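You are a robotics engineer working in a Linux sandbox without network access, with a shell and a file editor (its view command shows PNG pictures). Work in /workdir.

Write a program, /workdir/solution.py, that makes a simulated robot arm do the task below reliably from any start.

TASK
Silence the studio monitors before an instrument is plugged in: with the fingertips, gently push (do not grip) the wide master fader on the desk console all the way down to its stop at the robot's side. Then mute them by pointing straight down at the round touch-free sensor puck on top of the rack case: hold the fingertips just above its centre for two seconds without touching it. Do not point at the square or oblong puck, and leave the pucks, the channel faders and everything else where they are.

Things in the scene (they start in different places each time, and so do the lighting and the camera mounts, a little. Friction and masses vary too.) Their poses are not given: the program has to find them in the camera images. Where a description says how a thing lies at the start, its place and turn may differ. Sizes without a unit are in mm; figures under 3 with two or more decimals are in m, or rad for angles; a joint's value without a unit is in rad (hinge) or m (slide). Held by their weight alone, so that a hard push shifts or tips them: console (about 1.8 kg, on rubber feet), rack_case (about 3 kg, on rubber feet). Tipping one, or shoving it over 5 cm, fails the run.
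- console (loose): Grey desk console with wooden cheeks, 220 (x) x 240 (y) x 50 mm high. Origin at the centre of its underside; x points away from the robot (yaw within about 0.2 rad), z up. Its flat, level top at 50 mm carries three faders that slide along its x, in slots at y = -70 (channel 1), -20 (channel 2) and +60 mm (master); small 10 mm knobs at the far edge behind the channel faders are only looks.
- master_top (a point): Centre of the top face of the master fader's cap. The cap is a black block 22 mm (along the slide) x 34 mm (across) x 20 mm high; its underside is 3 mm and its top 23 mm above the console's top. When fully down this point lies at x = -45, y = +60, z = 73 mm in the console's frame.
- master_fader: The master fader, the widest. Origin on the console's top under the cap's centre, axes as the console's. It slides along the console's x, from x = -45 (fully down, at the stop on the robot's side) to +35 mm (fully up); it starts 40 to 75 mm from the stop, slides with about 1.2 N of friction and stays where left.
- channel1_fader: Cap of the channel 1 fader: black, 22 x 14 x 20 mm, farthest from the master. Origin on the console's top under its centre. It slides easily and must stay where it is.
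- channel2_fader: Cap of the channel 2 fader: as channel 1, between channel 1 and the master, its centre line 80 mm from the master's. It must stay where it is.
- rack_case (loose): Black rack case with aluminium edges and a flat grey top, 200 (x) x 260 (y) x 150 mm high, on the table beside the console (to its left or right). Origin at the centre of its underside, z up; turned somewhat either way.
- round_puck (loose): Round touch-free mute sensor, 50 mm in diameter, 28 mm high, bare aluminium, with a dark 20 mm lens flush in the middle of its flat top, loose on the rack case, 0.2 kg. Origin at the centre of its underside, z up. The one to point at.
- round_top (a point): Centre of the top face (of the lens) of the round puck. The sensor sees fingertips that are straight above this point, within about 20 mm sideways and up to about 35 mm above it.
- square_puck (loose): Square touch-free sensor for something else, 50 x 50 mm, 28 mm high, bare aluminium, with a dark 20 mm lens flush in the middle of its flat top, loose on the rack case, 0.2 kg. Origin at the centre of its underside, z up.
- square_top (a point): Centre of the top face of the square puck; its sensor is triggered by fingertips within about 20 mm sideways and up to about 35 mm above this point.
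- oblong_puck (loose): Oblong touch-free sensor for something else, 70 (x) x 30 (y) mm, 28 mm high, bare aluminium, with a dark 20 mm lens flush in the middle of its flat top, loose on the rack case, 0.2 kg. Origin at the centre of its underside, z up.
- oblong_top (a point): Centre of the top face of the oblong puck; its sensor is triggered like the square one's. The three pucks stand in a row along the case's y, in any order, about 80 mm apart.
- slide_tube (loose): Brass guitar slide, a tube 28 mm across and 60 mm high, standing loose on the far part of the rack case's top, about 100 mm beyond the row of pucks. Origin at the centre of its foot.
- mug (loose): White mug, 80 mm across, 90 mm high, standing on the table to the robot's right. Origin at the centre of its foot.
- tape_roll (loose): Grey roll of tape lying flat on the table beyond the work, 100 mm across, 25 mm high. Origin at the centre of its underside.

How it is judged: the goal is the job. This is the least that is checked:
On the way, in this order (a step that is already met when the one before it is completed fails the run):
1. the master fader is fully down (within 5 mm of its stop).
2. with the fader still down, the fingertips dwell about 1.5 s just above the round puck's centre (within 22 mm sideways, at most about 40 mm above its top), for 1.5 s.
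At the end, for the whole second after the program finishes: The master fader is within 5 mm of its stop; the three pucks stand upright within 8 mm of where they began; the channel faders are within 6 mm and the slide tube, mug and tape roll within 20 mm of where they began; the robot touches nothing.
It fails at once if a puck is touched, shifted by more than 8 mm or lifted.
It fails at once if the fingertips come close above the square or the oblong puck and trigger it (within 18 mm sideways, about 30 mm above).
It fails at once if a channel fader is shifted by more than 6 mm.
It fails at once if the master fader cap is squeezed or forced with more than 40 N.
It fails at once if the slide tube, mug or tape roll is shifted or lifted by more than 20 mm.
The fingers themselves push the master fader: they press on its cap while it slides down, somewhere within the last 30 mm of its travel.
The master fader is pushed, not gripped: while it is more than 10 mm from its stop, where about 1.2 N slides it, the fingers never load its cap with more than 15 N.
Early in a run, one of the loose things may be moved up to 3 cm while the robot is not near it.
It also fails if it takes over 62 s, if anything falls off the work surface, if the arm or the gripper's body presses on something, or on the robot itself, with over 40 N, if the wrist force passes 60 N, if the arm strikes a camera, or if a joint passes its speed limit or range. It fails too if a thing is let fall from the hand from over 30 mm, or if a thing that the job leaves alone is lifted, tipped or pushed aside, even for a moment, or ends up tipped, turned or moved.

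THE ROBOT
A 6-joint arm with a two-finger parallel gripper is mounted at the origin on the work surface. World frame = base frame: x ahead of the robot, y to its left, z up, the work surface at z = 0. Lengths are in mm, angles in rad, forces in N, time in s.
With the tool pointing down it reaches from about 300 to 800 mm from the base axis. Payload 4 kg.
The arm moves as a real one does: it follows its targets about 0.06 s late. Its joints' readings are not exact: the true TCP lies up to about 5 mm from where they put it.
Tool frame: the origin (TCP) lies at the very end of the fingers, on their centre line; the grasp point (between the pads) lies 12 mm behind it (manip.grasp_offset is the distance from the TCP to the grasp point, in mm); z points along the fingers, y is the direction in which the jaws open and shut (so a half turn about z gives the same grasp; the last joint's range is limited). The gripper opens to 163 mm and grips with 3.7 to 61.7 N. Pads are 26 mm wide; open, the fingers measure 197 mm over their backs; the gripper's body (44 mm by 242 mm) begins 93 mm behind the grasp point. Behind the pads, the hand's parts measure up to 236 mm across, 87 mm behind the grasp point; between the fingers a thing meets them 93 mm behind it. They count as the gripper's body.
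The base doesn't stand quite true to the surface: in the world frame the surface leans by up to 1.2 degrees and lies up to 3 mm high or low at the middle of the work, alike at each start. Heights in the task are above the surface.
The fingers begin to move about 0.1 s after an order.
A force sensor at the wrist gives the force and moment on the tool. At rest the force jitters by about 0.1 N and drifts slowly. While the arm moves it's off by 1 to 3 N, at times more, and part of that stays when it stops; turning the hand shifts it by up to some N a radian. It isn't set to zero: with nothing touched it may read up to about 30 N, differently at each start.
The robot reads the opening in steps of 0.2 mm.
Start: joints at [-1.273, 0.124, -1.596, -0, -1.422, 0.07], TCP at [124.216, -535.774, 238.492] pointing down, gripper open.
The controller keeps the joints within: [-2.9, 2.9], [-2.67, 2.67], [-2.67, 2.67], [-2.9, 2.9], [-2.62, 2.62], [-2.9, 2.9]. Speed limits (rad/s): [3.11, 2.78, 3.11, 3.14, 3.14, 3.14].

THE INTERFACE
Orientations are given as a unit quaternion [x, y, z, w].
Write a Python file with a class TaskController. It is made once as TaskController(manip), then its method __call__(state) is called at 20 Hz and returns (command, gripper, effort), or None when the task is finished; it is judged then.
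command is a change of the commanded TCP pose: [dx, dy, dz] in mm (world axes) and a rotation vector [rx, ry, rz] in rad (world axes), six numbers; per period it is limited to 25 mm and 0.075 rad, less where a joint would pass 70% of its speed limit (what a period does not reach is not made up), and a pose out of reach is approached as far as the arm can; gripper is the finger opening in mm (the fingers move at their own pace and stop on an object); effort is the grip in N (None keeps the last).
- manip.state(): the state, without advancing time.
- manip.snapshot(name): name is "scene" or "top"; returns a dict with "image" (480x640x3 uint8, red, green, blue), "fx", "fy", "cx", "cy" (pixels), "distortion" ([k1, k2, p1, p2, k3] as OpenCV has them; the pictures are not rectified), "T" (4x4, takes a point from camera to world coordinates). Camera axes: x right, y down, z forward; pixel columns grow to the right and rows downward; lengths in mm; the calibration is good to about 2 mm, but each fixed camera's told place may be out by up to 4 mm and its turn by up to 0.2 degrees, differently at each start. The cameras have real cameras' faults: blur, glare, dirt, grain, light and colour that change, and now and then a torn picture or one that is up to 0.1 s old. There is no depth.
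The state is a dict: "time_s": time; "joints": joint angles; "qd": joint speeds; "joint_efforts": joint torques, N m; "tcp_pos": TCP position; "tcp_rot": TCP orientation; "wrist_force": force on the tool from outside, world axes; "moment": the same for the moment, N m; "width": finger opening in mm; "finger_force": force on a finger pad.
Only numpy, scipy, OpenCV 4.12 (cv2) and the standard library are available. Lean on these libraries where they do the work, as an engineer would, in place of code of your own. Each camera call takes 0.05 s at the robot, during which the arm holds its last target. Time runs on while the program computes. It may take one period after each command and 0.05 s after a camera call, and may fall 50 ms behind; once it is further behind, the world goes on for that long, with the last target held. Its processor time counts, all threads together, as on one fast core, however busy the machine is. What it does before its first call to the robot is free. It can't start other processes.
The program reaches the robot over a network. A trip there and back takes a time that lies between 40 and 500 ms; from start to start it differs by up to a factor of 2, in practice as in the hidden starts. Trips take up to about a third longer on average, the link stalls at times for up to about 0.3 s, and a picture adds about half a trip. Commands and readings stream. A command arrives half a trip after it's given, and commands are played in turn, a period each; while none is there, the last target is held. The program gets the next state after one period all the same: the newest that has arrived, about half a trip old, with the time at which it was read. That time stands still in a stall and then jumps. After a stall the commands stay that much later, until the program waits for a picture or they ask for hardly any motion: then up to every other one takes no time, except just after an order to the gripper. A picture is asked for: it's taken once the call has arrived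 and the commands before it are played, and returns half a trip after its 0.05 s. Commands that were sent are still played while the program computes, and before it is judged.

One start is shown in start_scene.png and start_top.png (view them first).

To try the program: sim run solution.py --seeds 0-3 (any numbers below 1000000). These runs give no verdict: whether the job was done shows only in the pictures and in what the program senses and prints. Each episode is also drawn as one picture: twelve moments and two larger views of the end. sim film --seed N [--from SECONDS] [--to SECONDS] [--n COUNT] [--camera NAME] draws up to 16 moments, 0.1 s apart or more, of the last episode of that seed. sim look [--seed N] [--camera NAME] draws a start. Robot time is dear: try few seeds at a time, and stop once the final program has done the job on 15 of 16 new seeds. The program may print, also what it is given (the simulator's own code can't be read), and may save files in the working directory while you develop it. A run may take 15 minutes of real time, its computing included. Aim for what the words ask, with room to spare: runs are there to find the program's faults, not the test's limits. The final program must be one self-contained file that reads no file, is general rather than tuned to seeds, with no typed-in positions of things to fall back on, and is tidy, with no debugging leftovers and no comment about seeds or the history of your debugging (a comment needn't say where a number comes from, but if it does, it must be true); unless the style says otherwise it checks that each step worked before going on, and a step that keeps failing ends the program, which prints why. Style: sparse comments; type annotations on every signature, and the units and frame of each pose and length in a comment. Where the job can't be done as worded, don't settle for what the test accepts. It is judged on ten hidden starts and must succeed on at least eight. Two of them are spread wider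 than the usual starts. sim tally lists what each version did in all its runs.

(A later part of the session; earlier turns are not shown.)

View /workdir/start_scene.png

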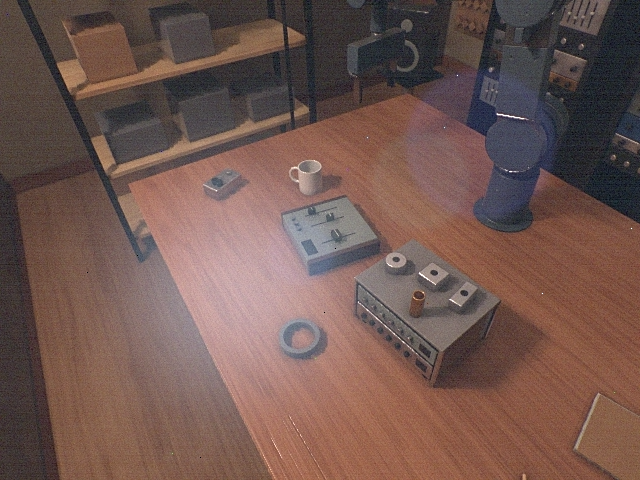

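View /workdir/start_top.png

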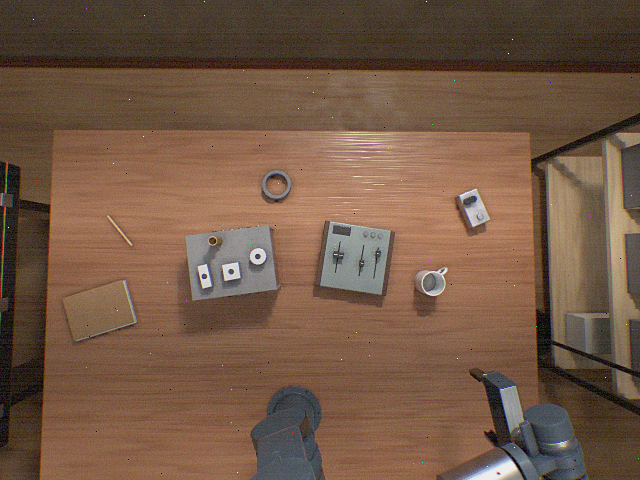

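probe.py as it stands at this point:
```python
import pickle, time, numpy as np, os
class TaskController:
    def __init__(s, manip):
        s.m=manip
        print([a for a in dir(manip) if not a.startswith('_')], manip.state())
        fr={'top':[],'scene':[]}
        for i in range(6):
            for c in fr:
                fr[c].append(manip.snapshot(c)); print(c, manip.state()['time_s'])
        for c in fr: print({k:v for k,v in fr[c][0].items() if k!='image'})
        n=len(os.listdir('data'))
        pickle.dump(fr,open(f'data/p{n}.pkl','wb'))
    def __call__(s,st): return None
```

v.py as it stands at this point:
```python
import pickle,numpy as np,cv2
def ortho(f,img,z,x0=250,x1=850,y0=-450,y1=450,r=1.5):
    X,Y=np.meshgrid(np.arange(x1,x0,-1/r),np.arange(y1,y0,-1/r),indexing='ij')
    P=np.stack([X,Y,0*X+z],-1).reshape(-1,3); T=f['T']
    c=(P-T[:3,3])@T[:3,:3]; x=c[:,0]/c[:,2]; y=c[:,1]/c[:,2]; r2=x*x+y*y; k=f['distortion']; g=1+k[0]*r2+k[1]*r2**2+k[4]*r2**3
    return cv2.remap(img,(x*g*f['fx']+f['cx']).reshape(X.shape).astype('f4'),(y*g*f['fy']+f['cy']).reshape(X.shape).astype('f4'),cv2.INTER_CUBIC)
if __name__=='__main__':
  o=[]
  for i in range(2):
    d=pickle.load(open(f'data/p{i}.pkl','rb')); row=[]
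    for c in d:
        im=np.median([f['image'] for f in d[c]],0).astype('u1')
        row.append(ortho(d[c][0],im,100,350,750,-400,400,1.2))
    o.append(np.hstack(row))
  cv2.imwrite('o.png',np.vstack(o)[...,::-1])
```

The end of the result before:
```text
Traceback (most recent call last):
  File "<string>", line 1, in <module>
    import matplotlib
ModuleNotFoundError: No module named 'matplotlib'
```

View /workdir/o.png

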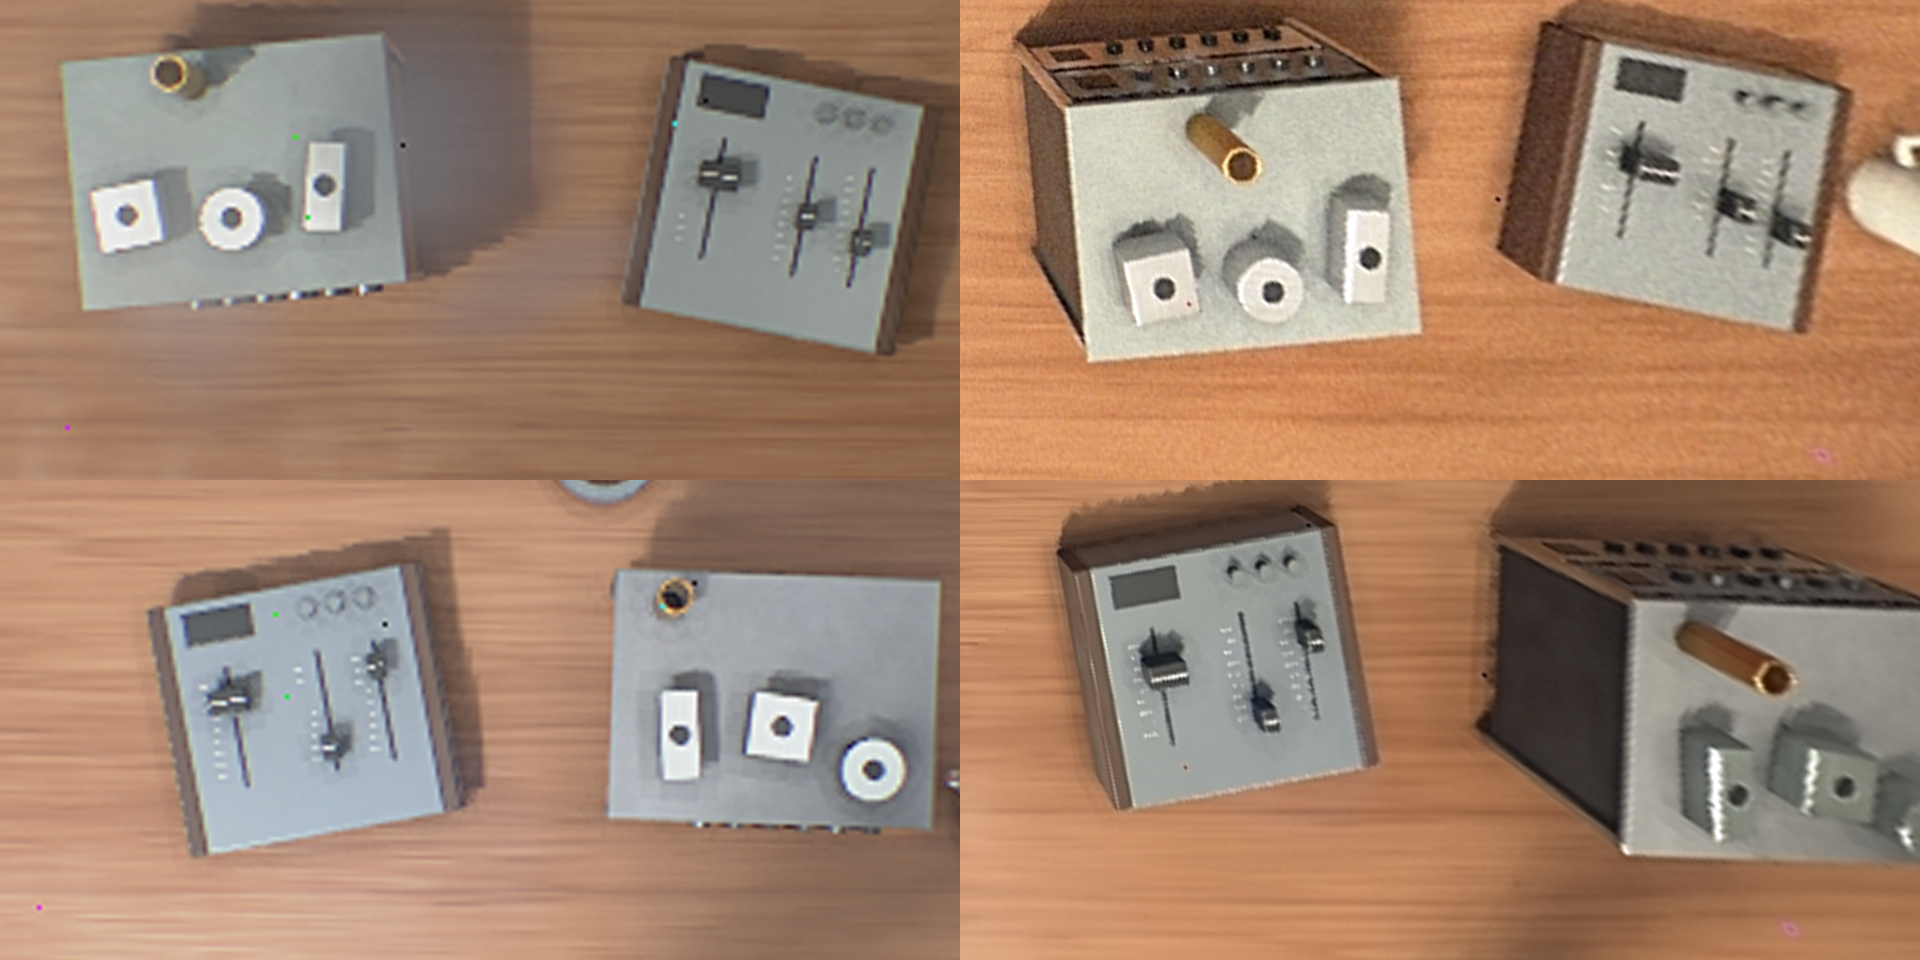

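```bash
cd /workdir; mkdir -p looks; time (for s in $(seq 10 45); do for c in top scene; do p=$(sim look --seed $s --camera $c | awk '{print $2}'); cp $p looks/${c}_$s.png; done; done); python3 -c "
import cv2,numpy as np
t=[cv2.imread(f'looks/top_{s}.png')[150:350,140:460] for s in range(10,46)]
cv2.imwrite('o.png',np.vstack([np.hstack(t[i*6:i*6+6]) for i in range(6)]))
t=[cv2.imread(f'looks/scene_{s}.png')[150:430,210:530] for s in range(10,46)]
cv2.imwrite('o2.png',np.vstack([np.hstack(t[i*6:i*6+6]) for i in range(6)]))
"; sim tally
```

View /workdir/o.png

View /workdir/o2.png

```text
version 1, probe.py: 2 runs, on seeds 0-1; peak wrist force 0 N, highest fall 0 mm, largest shift of a thing to be left alone 0 mm
The program as it stands hasn't run.

real	1m45.760s
user	0m2.152s
sys	0m0.588s
```

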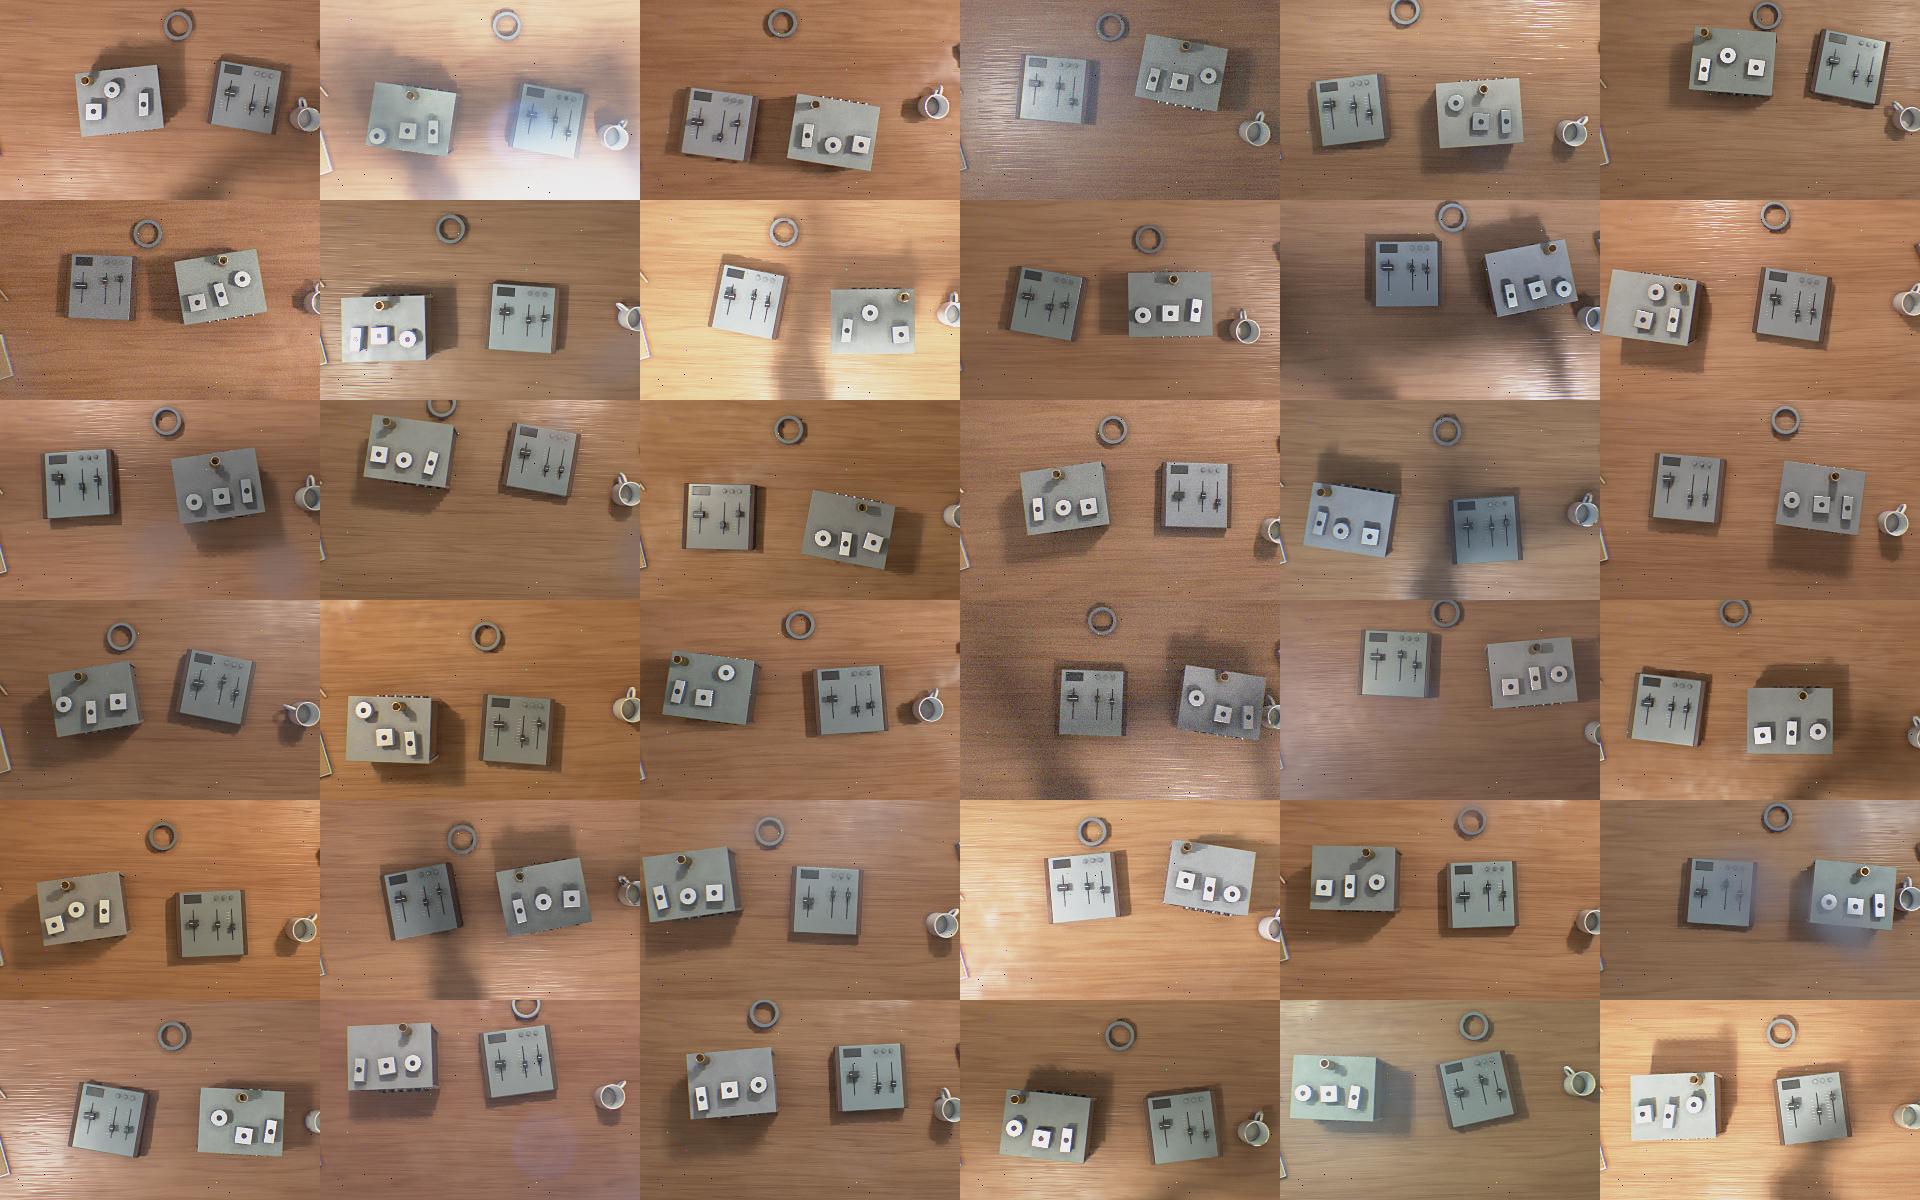

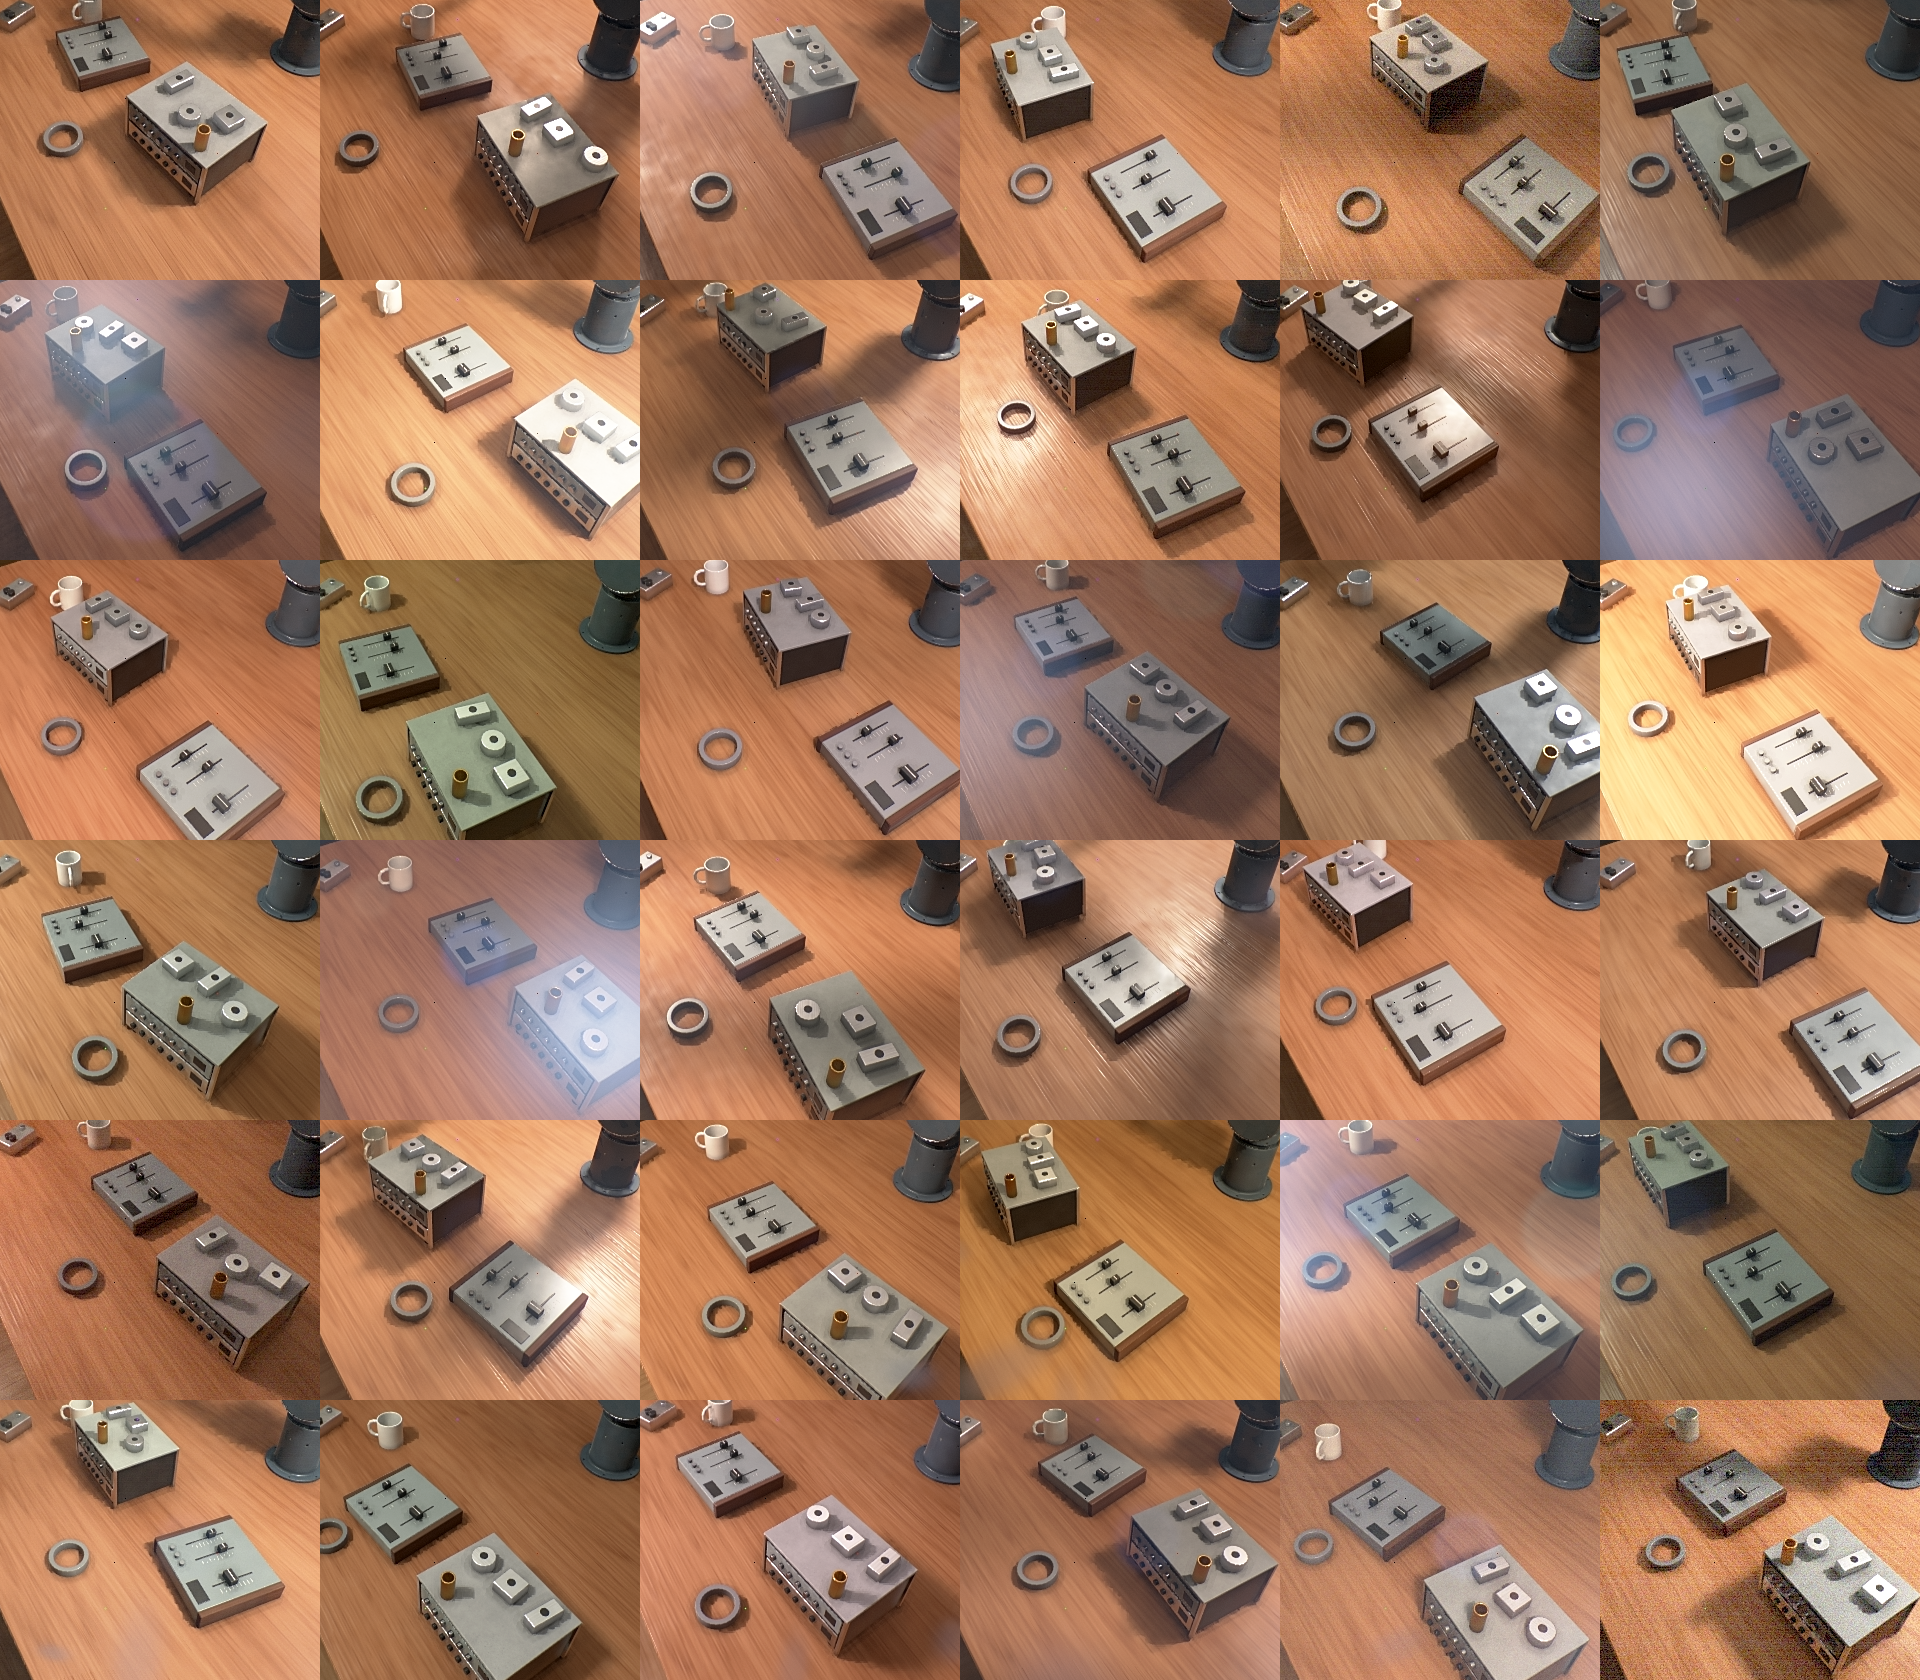

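```bash
cd /workdir; cat > probe.py <<'E'
import pickle, os
class TaskController:
    def __init__(s, manip):
        fr={'top':[],'scene':[]}
        for i in range(3):
            for c in fr: fr[c].append(manip.snapshot(c))
        print(manip.state()['time_s'])
        pickle.dump(fr,open(f'data/p{len(os.listdir("data"))}.pkl','wb'))
    def __call__(s,st): return None
E
for s in 11 14 17 21 31 33 39; do sim run probe.py --seeds $s | tr '\n' ' '; echo; done
cat > c.py <<'E'
import pickle,numpy as np,cv2
from v import ortho
o=[]
for i,(cx,cy) in ((0,(580,-260)),(1,(560,145))):
    d=pickle.load(open(f'data/p{i}.pkl','rb')); row=[]
    for c in d:
        im=np.median([f['image'] for f in d[c]],0).astype('u1')
        row.append(ortho(d[c][0],im,50,cx-150,cx+150,cy-150,cy+150,2))
    o.append(np.hstack(row))
cv2.imwrite('o.png',np.vstack(o)[...,::-1])
E
python3 c.py
```

View /workdir/o.png

```text
seed 11: ran (1.97 s)   peaks (forces smoothed over 0.04 s; joint_speed as a share of its limit): {'wrist_N': 0.02, 'joint_speed': 0.0}   printed:     0.65 1 run 
seed 14: ran (1.97 s)   peaks (forces smoothed over 0.04 s; joint_speed as a share of its limit): {'wrist_N': 0.02, 'joint_speed': 0.0}   printed:     0.65 1 run 
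seed 17: ran (2.18 s)   peaks (forces smoothed over 0.04 s; joint_speed as a share of its limit): {'wrist_N': 0.02, 'joint_speed': 0.0}   printed:     0.8417 1 run 
seed 21: ran (2.23 s)   peaks (forces smoothed over 0.04 s; joint_speed as a share of its limit): {'wrist_N': 0.02, 'joint_speed': 0.0}   printed:     0.8917 1 run 
seed 31: ran (1.97 s)   peaks (forces smoothed over 0.04 s; joint_speed as a share of its limit): {'wrist_N': 0.02, 'joint_speed': 0.0}   printed:     0.65 1 run 
seed 33: ran (1.97 s)   peaks (forces smoothed over 0.04 s; joint_speed as a share of its limit): {'wrist_N': 0.02, 'joint_speed': 0.0}   printed:     0.65 1 run 
seed 39: ran (2.21 s)   peaks (forces smoothed over 0.04 s; joint_speed as a share of its limit): {'wrist_N': 0.02, 'joint_speed': 0.0}   printed:     0.875 1 run
```

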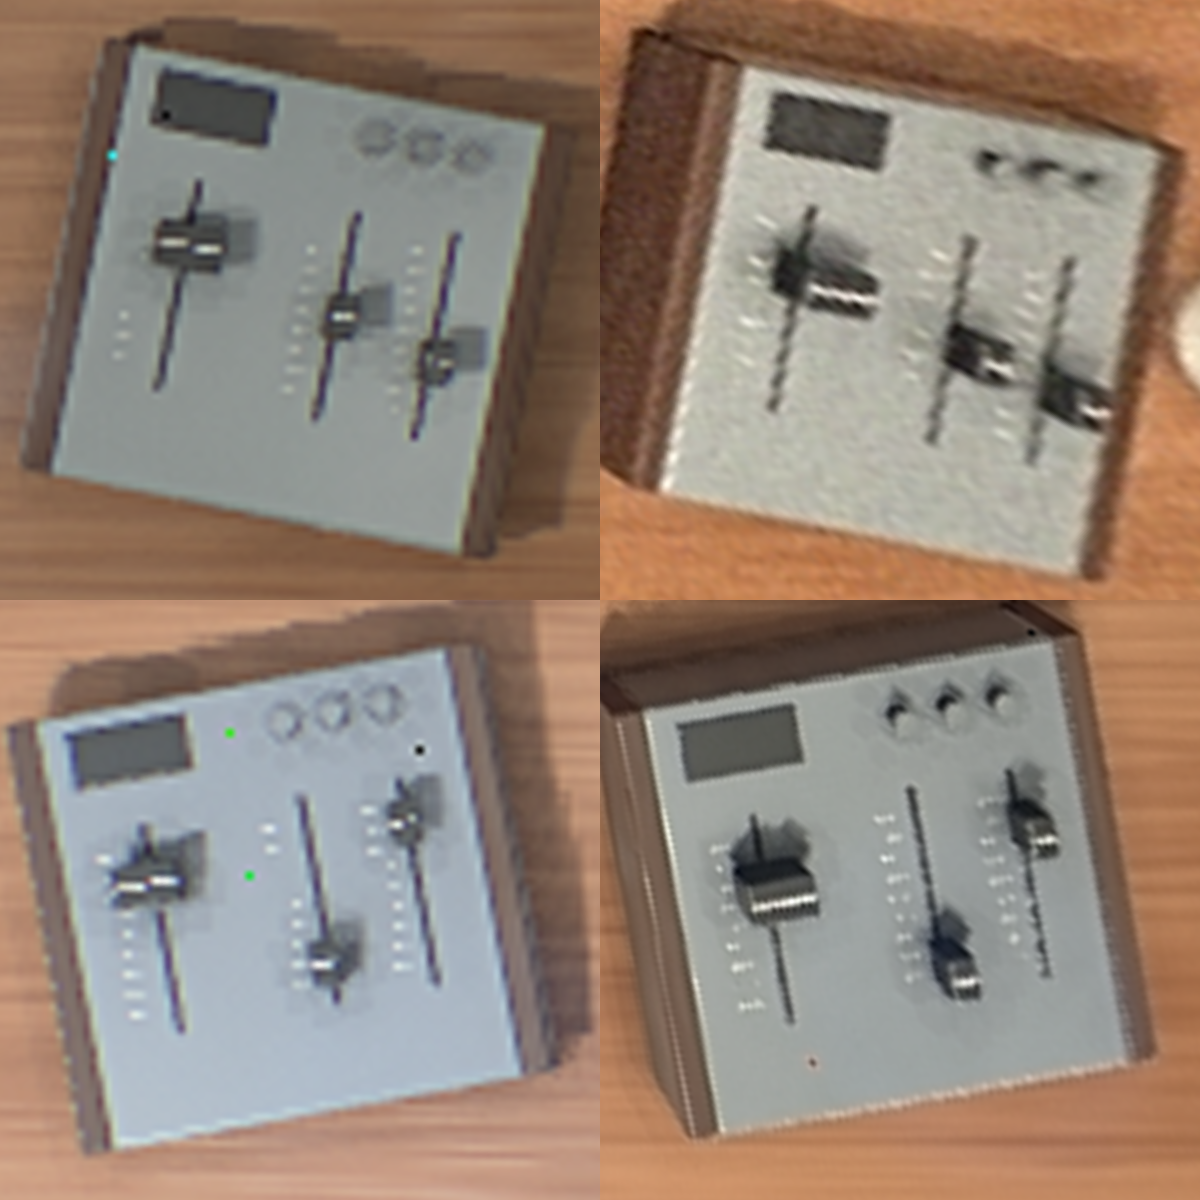

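```bash
cd /workdir; cat > vision.py <<'E'
"""Push the master fader down to its stop, then hover over the round sensor puck.

Lengths are in mm, angles in rad, forces in N and times in s. Poses are in the
world (robot base) frame unless a comment names another one.
"""
from __future__ import annotations

from dataclasses import dataclass
from typing import Any, Callable, Generator, Sequence

import cv2
import numpy as np
from scipy.optimize import linear_sum_assignment
from scipy.spatial.transform import Rotation

Array = np.ndarray

# Heights above the work surface, mm
CONSOLE_Z = 50.0
CAP_BOTTOM_Z, CAP_TOP_Z = 53.0, 73.0
RACK_Z = 150.0
PUCK_Z = 178.0

# Master fader, console frame, mm
MASTER_Y = 60.0
STOP_X, FULL_X = -45.0, 35.0
CAP_HALF_X, CAP_HALF_Y = 11.0, 17.0

# Searched part of the work surface: centre and half sizes, world xy, mm
WORK_CENTRE, WORK_REACH = (540.0, 0.0), (240.0, 450.0)

CAMERA_SIGMA = {"top": 3.0, "scene": 4.0}  # expected error of a sighting, mm
SURFACE_SIGMA = 4.0  # expected error of a nominal height, mm
CAMERA_SLACK = 8.0  # how far each camera may be from a shared match, mm


class StepFailed(Exception):
    """A step did not work; the message says why."""


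@dataclass
class Pose:
    xy: Array  # world, mm
    z: float  # world height of the thing's top face, mm
    yaw: float  # about world z, rad

    def point(self, x: float, y: float, dz: float = 0.0) -> Array:
        """World point (mm) of one given in this frame (mm, dz above the top face)."""
        return np.append(self.xy + turn(self.yaw) @ (x, y), self.z + dz)

    def local(self, point: Array) -> Array:
        """xy in this frame (mm) of a world point (mm)."""
        return (point[:2] - self.xy) @ turn(self.yaw)


@dataclass
class Sighting:
    pose: Pose  # as one camera sees it on the plane of the nominal height
    score: float


def turn(yaw: float) -> Array:
    return np.array([[np.cos(yaw), -np.sin(yaw)], [np.sin(yaw), np.cos(yaw)]])


def grid(half: Sequence[float], step: float) -> Array:
    """Points (mm) about the origin; rows run along x and columns along y."""
    axes = [np.arange(-round(h / step), round(h / step) + 1) * step for h in half]
    return np.stack(np.meshgrid(*axes, indexing="ij"), -1)


def gradient(image: Array, step: float) -> Array:
    """Smoothed x and y slopes, per mm, of an image sampled every step mm."""
    smooth = cv2.GaussianBlur(image.astype(np.float32), (0, 0), 1.5 / step)
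    return np.stack(np.gradient(smooth, step), -1).astype(np.float32)


def doubled(slopes: Array) -> Array:
    """Edge directions with the angle doubled, which drops the edge's polarity."""
    gx, gy = slopes[..., 0], slopes[..., 1]
    return np.stack([gx * gx - gy * gy, 2 * gx * gy], -1)


class View:
    """The median of several pictures from one camera, with its calibration."""

    def __init__(self, name: str, shots: list[dict[str, Any]]) -> None:
        self.name = name
        shot = shots[-1]
        image = np.median([s["image"] for s in shots], axis=0).astype(np.float32)
        log = np.log(image + 20.0)
        self.planes = np.dstack([log.mean(2), log[..., 1:].mean(2) - log[..., 0]])  # light, greyness
        self.position = shot["T"][:3, 3]  # world, mm
        self.rotation = shot["T"][:3, :3]  # camera to world
        self.lens = np.array([[shot["fx"], 0, shot["cx"]], [0, shot["fy"], shot["cy"]], [0, 0, 1]])
        self.distortion = np.asarray(shot["distortion"], float)

    def rectify(self, frame: Pose, half: Sequence[float], step: float) -> Array:
        """The picture resampled on grid(half, step) (mm) in the level plane of frame."""
        points = grid(half, step)
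        corner = frame.point(*points[0, 0])
        axes = np.vstack([turn(frame.yaw) * step, (0, 0)])
        to_camera = self.rotation.T @ np.column_stack([axes[:, 1], axes[:, 0], corner - self.position])
        maps = cv2.initUndistortRectifyMap(self.lens, self.distortion, np.linalg.inv(to_camera),
                                           np.eye(3), points.shape[1::-1], cv2.CV_32FC1)
        return cv2.remap(self.planes, *maps, cv2.INTER_LINEAR, borderMode=cv2.BORDER_REPLICATE)

    def edges(self, frame: Pose, half: Sequence[float], step: float) -> Array:
        """Slopes of light and greyness, squashed to unit length, and unsigned light edges."""
        planes = self.rectify(frame, half, step)
        fields = []
        for channel in range(2):
            slopes = gradient(planes[..., channel], step)
            size = np.linalg.norm(slopes, axis=-1, keepdims=True)
            fields.append(slopes / np.hypot(size, 3.0 * np.median(size[::3, ::3]) + 0.002))
        return np.dstack(fields + [doubled(fields[0])]).astype(np.float32)

    def drift(self, point: Array) -> Array:
        """World xy change (mm) per mm of height along the ray through a world point (mm)."""
        ray = point - self.position
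        return ray[:2] / ray[2]


def box(points: Array, x: float, y: float, half_x: float, half_y: float) -> Array:
    """Signed distance (mm, positive inside) from a rectangle in the frame of points."""
    return np.minimum(half_x - abs(points[..., 0] - x), half_y - abs(points[..., 1] - y))


def disc(points: Array, radius: float) -> Array:
    """Signed distance (mm, positive inside) from a circle about the origin."""
    return radius - np.linalg.norm(points, axis=-1)


def fill(distance: Array, step: float) -> Array:
    return np.clip(distance / step + 0.5, 0.0, 1.0)


def unit(kernel: Array) -> Array:
    return kernel / np.linalg.norm(kernel, axis=-1).sum()


def console_kernel(points: Array, step: float) -> Array:
    """Grey panel, display and slots; points in the console frame, mm."""
    panel = fill(box(points, 0, 0, 110, 105), step)
    dark = fill(box(points, 85, 62, 17, 30), step)
    for y in (-70, -20, MASTER_Y):
        dark += fill(box(points, -5, y, 53, 2), step)
    light = unit(gradient(0.4 * panel - dark, step))
    return np.dstack([0.65 * light, 0.35 * unit(gradient(panel, step)), 0 * light])


def rack_kernel(points: Array, step: float) -> Array:
    """Outline of the grey top; points in the rack frame, mm."""
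    slopes = gradient(fill(box(points, 0, 0, 100, 130), step), step)
    return np.dstack([0 * slopes, 0.6 * unit(slopes), 0.4 * unit(doubled(slopes))])


def puck_kernel(outline: Callable[[Array], Array]) -> Callable[[Array, float], Array]:
    def kernel(points: Array, step: float) -> Array:
        """Dark lens and outline of the top face; points in the puck frame, mm."""
        lens = unit(gradient(-fill(disc(points, 10), step), step))
        rim = gradient(fill(outline(points), step), step)
        return np.dstack([0.35 * lens + 0.2 * unit(rim), 0 * lens, 0.45 * unit(doubled(rim))])
    return kernel


@dataclass
class Model:
    z: float  # height of the matched face above the surface, mm
    radius: float  # bound on the face about its centre, mm
    yaws: Array  # world yaws searched, rad
    kernel: Callable[[Array, float], Array]

    def scores(self, fields: list[Array], yaw: float, step: float) -> list[Array]:
        """For each edge field, the match at every place of the model turned by yaw."""
        kernel = self.kernel(grid((self.radius,) * 2, step) @ turn(yaw), step).astype(np.float32)
        pairs = [slice(i, i + 2) for i in (0, 2, 4) if kernel[..., i:i + 2].any()]
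        return [sum(cv2.matchTemplate(field[..., p], kernel[..., p], cv2.TM_CCORR) for p in pairs)
                for field in fields]

    def half(self, reach: Sequence[float], step: float) -> list[float]:
        """Half sizes (mm) of the field needed to search within reach (mm)."""
        return [(round(r / step) + round(self.radius / step)) * step for r in reach]


CONSOLE = Model(CONSOLE_Z, 156.0, np.arange(-0.42, 0.43, 0.06), console_kernel)
RACK = Model(RACK_Z, 168.0, np.arange(-0.6, 0.61, 0.06), rack_kernel)
PUCKS = (
    Model(PUCK_Z, 42.0, np.zeros(1), puck_kernel(lambda p: disc(p, 25))),
    Model(PUCK_Z, 42.0, np.arange(-6, 6) * np.pi / 24, puck_kernel(lambda p: box(p, 0, 0, 25, 25))),
    Model(PUCK_Z, 42.0, np.arange(-12, 12) * np.pi / 24, puck_kernel(lambda p: box(p, 0, 0, 35, 15))),
)


def search(views: list[View], model: Model, frame: Pose, reach: Sequence[float],
           step: float) -> tuple[Array, Array]:
    """Best score shared by the cameras, and its yaw, on grid(reach, step) (mm) in frame."""
    fields = [view.edges(frame, model.half(reach, step), step) for view in views]
    slack = cv2.getStructuringElement(cv2.MORPH_ELLIPSE, (2 * round(CAMERA_SLACK / step) + 1,) * 2)
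    stack = np.array([np.mean([cv2.dilate(s, slack) for s in model.scores(fields, yaw, step)], axis=0)
                      for yaw in model.yaws])
    return stack.max(0), model.yaws[stack.argmax(0)]


def peak(scores: Array) -> tuple[int, ...]:
    return np.unravel_index(scores.argmax(), scores.shape)


def refine(view: View, model: Model, guess: Pose, yaws: Sequence[float], step: float,
           reach: float = 16.0) -> Sighting:
    """One camera's best match within reach (mm) of guess, trying yaws (rad) relative to it."""
    field = view.edges(guess, model.half((reach, reach), step), step)
    stack = np.array([model.scores([field], yaw, step)[0] for yaw in yaws])
    best = peak(stack)
    weights = np.clip(stack - 0.9 * stack[best], 0.0, None) + 1e-12
    offset = np.tensordot(weights.sum(0), grid((reach, reach), step), 2) / weights.sum()
    yaw = guess.yaw + np.average(yaws, weights=weights.sum((1, 2)))
    return Sighting(Pose(guess.point(*offset)[:2], guess.z, float(yaw)), float(stack[best]))


def locate(views: list[View], model: Model, centre: Sequence[float],
           reach: Sequence[float]) -> list[Sighting]:
    """Each camera's sighting of a large thing within reach (mm) of centre (world xy, mm)."""
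    frame = Pose(np.array(centre), model.z, 0.0)
    scores, yaws = search(views, model, frame, reach, 3.0)
    best = peak(scores)
    guess = Pose(frame.xy + grid(reach, 3.0)[best], model.z, float(yaws[best]))
    return [refine(view, model, guess, np.arange(-0.06, 0.07, 0.015), 2.0) for view in views]


def fuse(views: list[View], sightings: list[Sighting], least: float, what: str) -> Pose:
    """Triangulate the good sightings, with the nominal height as a prior."""
    good = [(v, s.pose) for v, s in zip(views, sightings) if s.score >= least]
    if not good:
        raise StepFailed(f"cannot see the {what}")
    rows, values = [[0.0, 0.0, 1 / SURFACE_SIGMA]], [0.0]
    for view, pose in good:
        sigma = CAMERA_SIGMA[view.name]
        rows.extend(np.column_stack([np.eye(2), -view.drift(pose.point(0, 0))]) / sigma)
        values.extend(pose.xy / sigma)
    x, y, dz = np.linalg.lstsq(np.array(rows), np.array(values), rcond=None)[0]
    return Pose(np.array([x, y]), good[0][1].z + dz, float(np.mean([p.yaw for _, p in good])))


def cap_scores(view: View, console: Pose, places: Array) -> Array:
    """How well the master cap's silhouette fits at each x of places (console frame, mm)."""
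    half = (80.0, 60.0)
    frame = Pose(console.point(0, MASTER_Y)[:2], console.z, console.yaw)
    light = view.rectify(frame, half, 1.0)[..., 0]
    scores = []
    for x in places:
        drift = view.drift(frame.point(x, 0)) @ turn(frame.yaw)
        corners = np.array([(x + i * CAP_HALF_X, j * CAP_HALF_Y) - drift * (z - CONSOLE_Z)
                            for i in (-1, 1) for j in (-1, 1) for z in (CAP_BOTTOM_Z, CAP_TOP_Z)])
        hull = cv2.convexHull(np.round((corners + half)[:, ::-1] * 16).astype(np.int32))
        inside = cv2.fillConvexPoly(np.zeros(light.shape, np.uint8), hull, 1, shift=4)
        around = cv2.dilate(inside, np.ones((11, 11), np.uint8)) - inside
        border = inside - cv2.erode(inside, np.ones((11, 11), np.uint8))
        scores.append(cv2.mean(light, around)[0] - cv2.mean(light, border)[0])
    return np.array(scores)


def find_console(views: list[View]) -> tuple[Pose, float]:
    """The console's pose and the x of the master cap (console frame, mm)."""
    sightings = locate(views, CONSOLE, WORK_CENTRE, WORK_REACH)
    console = fuse(views, sightings, 0.25, "console")
    places = np.arange(STOP_X - 8, FULL_X + 8)
    scores = sum(cap_scores(v, s.pose, places) for v, s in zip(views, sightings) if s.score >= 0.25)
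    DBG['console']=sightings; DBG['cap']=[(places[cap_scores(v, s.pose, places).argmax()],cap_scores(v, s.pose, places).max().round(2)) for v, s in zip(views, sightings)]
    return console, float(places[scores.argmax()])


def find_round_puck(views: list[View]) -> Pose:
    """The round puck's top, told from the others by matching all three shapes at once."""
    rs=locate(views, RACK, WORK_CENTRE, WORK_REACH)
    rack = fuse(views, rs, 0.2, "rack case")
    frame, reach, step = Pose(rack.xy, PUCK_Z, rack.yaw), (100.0, 130.0), 2.0
    points = grid(reach, step)
    maps = np.array([search(views, model, frame, reach, step)[0] for model in PUCKS])
    left, sites, table = maps.max(0), [], []
    for _ in PUCKS:
        site = points[peak(left)]
        distance = np.linalg.norm(points - site, axis=-1)
        sites.append(site)
        table.append(maps[:, distance <= 6.0].max(1))
        left[distance < 42.0] = -1.0
    table = np.array(table)  # site by shape
    totals = []
    for index in range(len(sites)):
        others = np.delete(table, index, axis=0)[:, 1:]
        totals.append(table[index, 0] + others[linear_sum_assignment(others, maximize=True)].sum())
    second, best = np.argsort(totals)[-2:]
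    guess = Pose(frame.point(*sites[best])[:2], PUCK_Z, 0.0)
    sightings = [refine(view, PUCKS[0], guess, [0.0], 1.0) for view in views]
    DBG.update(rack=rs,table=table,margin=totals[best]-totals[second],puck=sightings,sites=[frame.point(*s) for s in sites])
    return fuse(views, sightings, 0.2, "round puck")
DBG={}
E
cat > t.py <<'E'
import pickle,glob,sys,time,numpy as np,cv2
import vision as V
from v import ortho
np.set_printoptions(precision=2,suppress=True,linewidth=200)
cv2.setNumThreads(1)
tiles=[];avg=[]
def cases():
    if sys.argv[1]=='p':
        for i in range(9): yield i,pickle.load(open(f'data/p{i}.pkl','rb'))
    else:
        f=pickle.load(open('data/p0.pkl','rb'))['top'][0]
        for s in range(10,46):
            yield s,{'top':[dict(f,image=cv2.imread(f'looks/top_{s}.png')[...,::-1])]}
for i,d in cases():
    vs=[V.View(c,d[c][:3]) for c in d]
    t=time.process_time(); con,cap=V.find_console(vs); t1=time.process_time(); pk=V.find_round_puck(vs); t2=time.process_time()
    D=V.DBG
    f=lambda ss:' '.join(f'{s.score:.2f}' for s in ss)+(f' d{ss[1].pose.xy-ss[0].pose.xy} {ss[1].pose.yaw-ss[0].pose.yaw:.3f}' if len(ss)>1 else '')
    print(i,f'{t1-t:.1f} {t2-t1:.1f}s con',con.xy.round(),f'{con.z:.1f} {con.yaw:.2f}',f(D['console']),'cap',cap,[(float(a),float(b)) for a,b in D['cap']],'| rack',f(D['rack']),'| puck',f'{pk.z:.1f}',f(D['puck']),f"m {D['margin']:.2f}",D['table'].max(1))
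    im=ortho(d['top'][0],d['top'][0]['image'].copy(),120,330,730,-400,400,.6).copy()
    def dr(p,z,col,r):
        c=vs[0].position; q=c+(np.append(p[:2],z)-c)*(120-c[2])/(z-c[2]); cv2.circle(im,(int((400-q[1])*.6),int((730-q[0])*.6)),r,col,1)
    dr(pk.xy,178,(0,255,0),18); dr(con.point(cap,60),73,(255,0,0),5)
    for s in D['sites']: dr(s,178,(255,255,0),4)
    tiles.append(im)
    avg.append([v.rectify(s.pose,(130,130),.4)[...,0] for v,s in zip(vs,D['console'])])
while len(tiles)%4: tiles.append(0*tiles[0])
cv2.imwrite(f'o_{sys.argv[1]}.png',np.vstack([np.hstack(tiles[i:i+4]) for i in range(0,len(tiles),4)])[...,::-1])
np.save(f'avg_{sys.argv[1]}.npy',np.mean(avg,0))
E
python3 t.py p; python3 t.py l
```

View /workdir/o_l.png

```text
0 0.7 1.2s con [ 577. -259.] 54.8 -0.19 0.82 0.73 d[-10.97  -7.5 ] 0.002 cap 14.0 [(15.0, 0.3), (14.0, 0.49)] | rack 0.77 0.83 d[-9.48 -2.1 ] -0.001 | puck 181.4 0.84 0.60 d[-9.68 -3.46] 0.000 m 0.40 [0.74 0.72 0.7 ]
1 0.7 1.2s con [563. 154.] 50.0 0.18 0.80 0.81 d[ 5.05 -4.22] -0.002 cap 19.0 [(21.0, 0.24), (30.0, 0.42)] | rack 0.87 0.69 d[ 3.78 -1.35] -0.005 | puck 177.2 0.83 0.28 d[ 5.73 -1.42] 0.000 m 0.28 [0.69 0.63 0.59]
2 0.7 1.2s con [ 478. -219.] 50.9 -0.19 0.69 0.78 d[ 1.75 -3.86] 0.003 cap 10.0 [(10.0, 0.1), (10.0, 0.45)] | rack 0.73 0.75 d[2.04 1.01] -0.007 | puck 177.0 0.81 0.86 d[ 3.77 -0.04] 0.000 m 0.43 [0.84 0.78 0.74]
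3 0.7 1.2s con [483. 292.] 48.5 0.14 0.74 0.68 d[4.23 1.53] -0.001 cap 26.0 [(27.0, 0.28), (25.0, 0.55)] | rack 0.81 0.71 d[3.26 1.12] -0.003 | puck 177.1 0.72 0.45 d[2.73 0.86] 0.000 m 0.29 [0.59 0.59 0.51]
4 0.7 1.1s con [ 477. -126.] 50.4 -0.05 0.86 0.82 d[ 7.18 -6.45] -0.003 cap 19.0 [(19.0, 0.3), (18.0, 0.52)] | rack 0.73 0.78 d[ 7.05 -0.71] -0.001 | puck 176.7 0.79 0.51 d[ 8.7  -3.67] 0.000 m 0.31 [0.61 0.61 0.5 ]
5 0.7 1.2s con [ 543. -125.] 53.6 -0.17 0.85 0.66 d[-5.49 -7.65] -0.000 cap 13.0 [(13.0, 0.32), (14.0, 0.2)] | rack 0.83 0.46 d[-4.41 -4.78] -0.006 | puck 180.7 0.78 0.50 d[-4.81 -5.01] 0.000 m 0.33 [0.67 0.65 0.64]
6 0.7 1.2s con [551.  77.] 53.0 -0.01 0.75 0.74 d[-7.38 -4.08] 0.002 cap 10.0 [(12.0, 0.33), (10.0, 0.59)] | rack 0.60 0.60 d[-8.01 -5.9 ] -0.000 | puck 182.6 0.81 0.84 d[-9.16 -7.76] 0.000 m 0.48 [0.83 0.75 0.54]
7 0.7 1.2s con [487. 318.] 50.4 -0.10 0.81 0.81 d[-1.12 -0.5 ] -0.003 cap 14.0 [(15.0, 0.31), (13.0, 0.48)] | rack 0.88 0.85 d[-1.84 -0.02] -0.007 | puck 179.0 0.86 0.69 d[-2.49 -1.15] 0.000 m 0.41 [0.78 0.75 0.7 ]
8 0.7 1.2s con [575. 125.] 47.9 -0.08 0.82 0.82 d[4.28 3.67] -0.006 cap -5.0 [(-5.0, 0.22), (-6.0, 0.47)] | rack 0.74 0.51 d[0.9  0.54] -0.009 | puck 176.6 0.88 0.64 d[2.01 2.85] 0.000 m 0.43 [0.75 0.7  0.67]
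10 0.3 0.6s con [ 558. -297.] 50.0 -0.18 0.55 cap 6.0 [(6.0, 0.21)] | rack 0.57 | puck 178.0 0.74 m 0.34 [0.75 0.73 0.69]
11 0.5 0.6s con [ 482. -236.] 50.0 -0.19 0.56 cap 11.0 [(11.0, 0.09)] | rack 0.53 | puck 178.0 0.75 m 0.36 [0.78 0.72 0.69]
12 0.5 0.6s con [474. 262.] 50.0 -0.13 0.70 cap -1.0 [(-1.0, 0.35)] | rack 0.70 | puck 178.0 0.75 m 0.40 [0.77 0.76 0.74]
13 0.5 0.7s con [587. 210.] 50.0 -0.08 0.36 cap 16.0 [(16.0, 0.21)] | rack 0.47 | puck 178.0 0.71 m 0.35 [0.7  0.67 0.61]
14 0.5 0.7s con [520. 287.] 50.0 0.12 0.67 cap 27.0 [(27.0, 0.29)] | rack 0.63 | puck 178.0 0.66 m 0.29 [0.63 0.62 0.56]
15 0.5 0.6s con [ 661. -312.] 50.0 -0.20 0.63 cap 7.0 [(7.0, 0.28)] | rack 0.57 | puck 178.0 0.83 m 0.43 [0.81 0.79 0.74]
16 0.5 0.6s con [595. 188.] 50.0 -0.06 0.45 cap 2.0 [(2.0, 0.39)] | rack 0.61 | puck 178.0 0.77 m 0.33 [0.75 0.69 0.63]
17 0.5 0.6s con [ 490. -150.] 50.0 -0.07 0.79 cap 18.0 [(18.0, 0.29)] | rack 0.59 | puck 178.0 0.68 m 0.40 [0.65 0.6  0.44]
18 0.5 0.6s con [547. 162.] 50.0 -0.19 0.49 cap 9.0 [(9.0, 0.31)] | rack 0.55 | puck 178.0 0.82 m 0.38 [0.82 0.68 0.66]
19 0.5 0.6s con [541. 233.] 50.0 -0.18 0.61 cap 13.0 [(13.0, 0.31)] | rack 0.61 | puck 178.0 0.81 m 0.46 [0.84 0.83 0.79]
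20 0.5 0.6s con [639.  99.] 50.0 0.00 0.76 cap 20.0 [(20.0, 0.28)] | rack 0.60 | puck 178.0 0.75 m 0.41 [0.81 0.8  0.77]
21 0.5 0.6s con [ 536. -118.] 50.0 -0.15 0.78 cap 13.0 [(13.0, 0.31)] | rack 0.82 | puck 178.0 0.78 m 0.44 [0.8  0.77 0.75]
22 0.5 0.6s con [607. 264.] 50.0 0.06 0.77 cap 24.0 [(24.0, 0.34)] | rack 0.86 | puck 178.0 0.84 m 0.50 [0.86 0.82 0.81]
23 0.5 0.6s con [ 686. -217.] 50.0 -0.18 0.59 cap 11.0 [(11.0, 0.27)] | rack 0.69 | puck 178.0 0.85 m 0.45 [0.85 0.83 0.74]
24 0.5 0.6s con [498. 258.] 50.0 -0.02 0.60 cap 6.0 [(6.0, 0.29)] | rack 0.70 | puck 178.0 0.84 m 0.49 [0.86 0.83 0.78]
25 0.5 0.6s con [ 566. -265.] 50.0 -0.04 0.54 cap -3.0 [(-3.0, 0.28)] | rack 0.46 | puck 178.0 0.69 m 0.36 [0.72 0.69 0.67]
26 0.5 0.6s con [ 450. -161.] 50.0 0.06 0.52 cap 18.0 [(18.0, 0.14)] | rack 0.61 | puck 178.0 0.76 m 0.34 [0.76 0.73 0.68]
27 0.5 0.6s con [593. 232.] 50.0 -0.09 0.62 cap 24.0 [(24.0, 0.26)] | rack 0.61 | puck 178.0 0.77 m 0.39 [0.78 0.68 0.66]
28 0.5 0.6s con [ 594. -197.] 50.0 -0.20 0.62 cap -1.0 [(-1.0, 0.21)] | rack 0.62 | puck 178.0 0.81 m 0.43 [0.82 0.81 0.76]
29 0.5 0.6s con [ 453. -133.] 50.0 -0.08 0.80 cap 13.0 [(13.0, 0.27)] | rack 0.64 | puck 178.0 0.82 m 0.44 [0.83 0.81 0.78]
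30 0.4 0.5s con [ 552. -177.] 50.0 0.06 0.78 cap 6.0 [(6.0, 0.34)] | rack 0.78 | puck 178.0 0.87 m 0.48 [0.82 0.81 0.76]
31 0.5 0.5s con [543.  83.] 50.0 -0.04 0.55 cap 12.0 [(12.0, 0.35)] | rack 0.40 | puck 178.0 0.24 m 0.01 [0.36 0.32 0.31]
32 0.5 0.5s con [674. 139.] 50.0 -0.05 0.73 cap 19.0 [(19.0, 0.25)] | rack 0.85 | puck 178.0 0.84 m 0.45 [0.87 0.81 0.81]
33 0.4 0.5s con [522. 298.] 50.0 -0.12 0.77 cap 15.0 [(15.0, 0.3)] | rack 0.85 | puck 178.0 0.86 m 0.44 [0.87 0.83 0.81]
34 0.5 0.6s con [ 473. -180.] 50.0 0.04 0.57 cap 3.0 [(3.0, 0.27)] | rack 0.67 | puck 178.0 0.83 m 0.46 [0.82 0.81 0.78]
35 0.4 0.5s con [548. 185.] 50.0 0.19 0.80 cap 20.0 [(20.0, 0.31)] | rack 0.76 | puck 178.0 0.91 m 0.51 [0.9  0.87 0.79]
36 0.5 0.5s con [550. -98.] 50.0 -0.06 0.81 cap -6.0 [(-6.0, 0.21)] | rack 0.81 | puck 178.0 0.86 m 0.50 [0.9  0.86 0.82]
37 0.5 0.5s con [594. 115.] 50.0 0.09 0.78 cap 5.0 [(5.0, 0.32)] | rack 0.79 | puck 178.0 0.76 m 0.43 [0.82 0.81 0.76]
38 0.5 0.5s con [ 570. -151.] 50.0 0.03 0.75 cap -2.0 [(-2.0, 0.34)] | rack 0.74 | puck 178.0 0.81 m 0.43 [0.82 0.81 0.79]
Traceback (most recent call last):
  File "/workdir/t.py", line 16, in <module>
    t=time.process_time(); con,cap=V.find_console(vs); t1=time.process_time(); pk=V.find_round_puck(vs); t2=time.process_time()
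                                                                                  ~~~~~~~~~~~~~~~~~^^^^
  File "/workdir/vision.py", line 296, in find_round_puck
    return fuse(views, sightings, 0.2, "round puck")
  File "/workdir/vision.py", line 235, in fuse
    raise StepFailed(f"cannot see the {what}")
vision.StepFailed: cannot see the round puck
```

```text
The path /workdir/o_l.png does not exist. Please provide a valid path.
```

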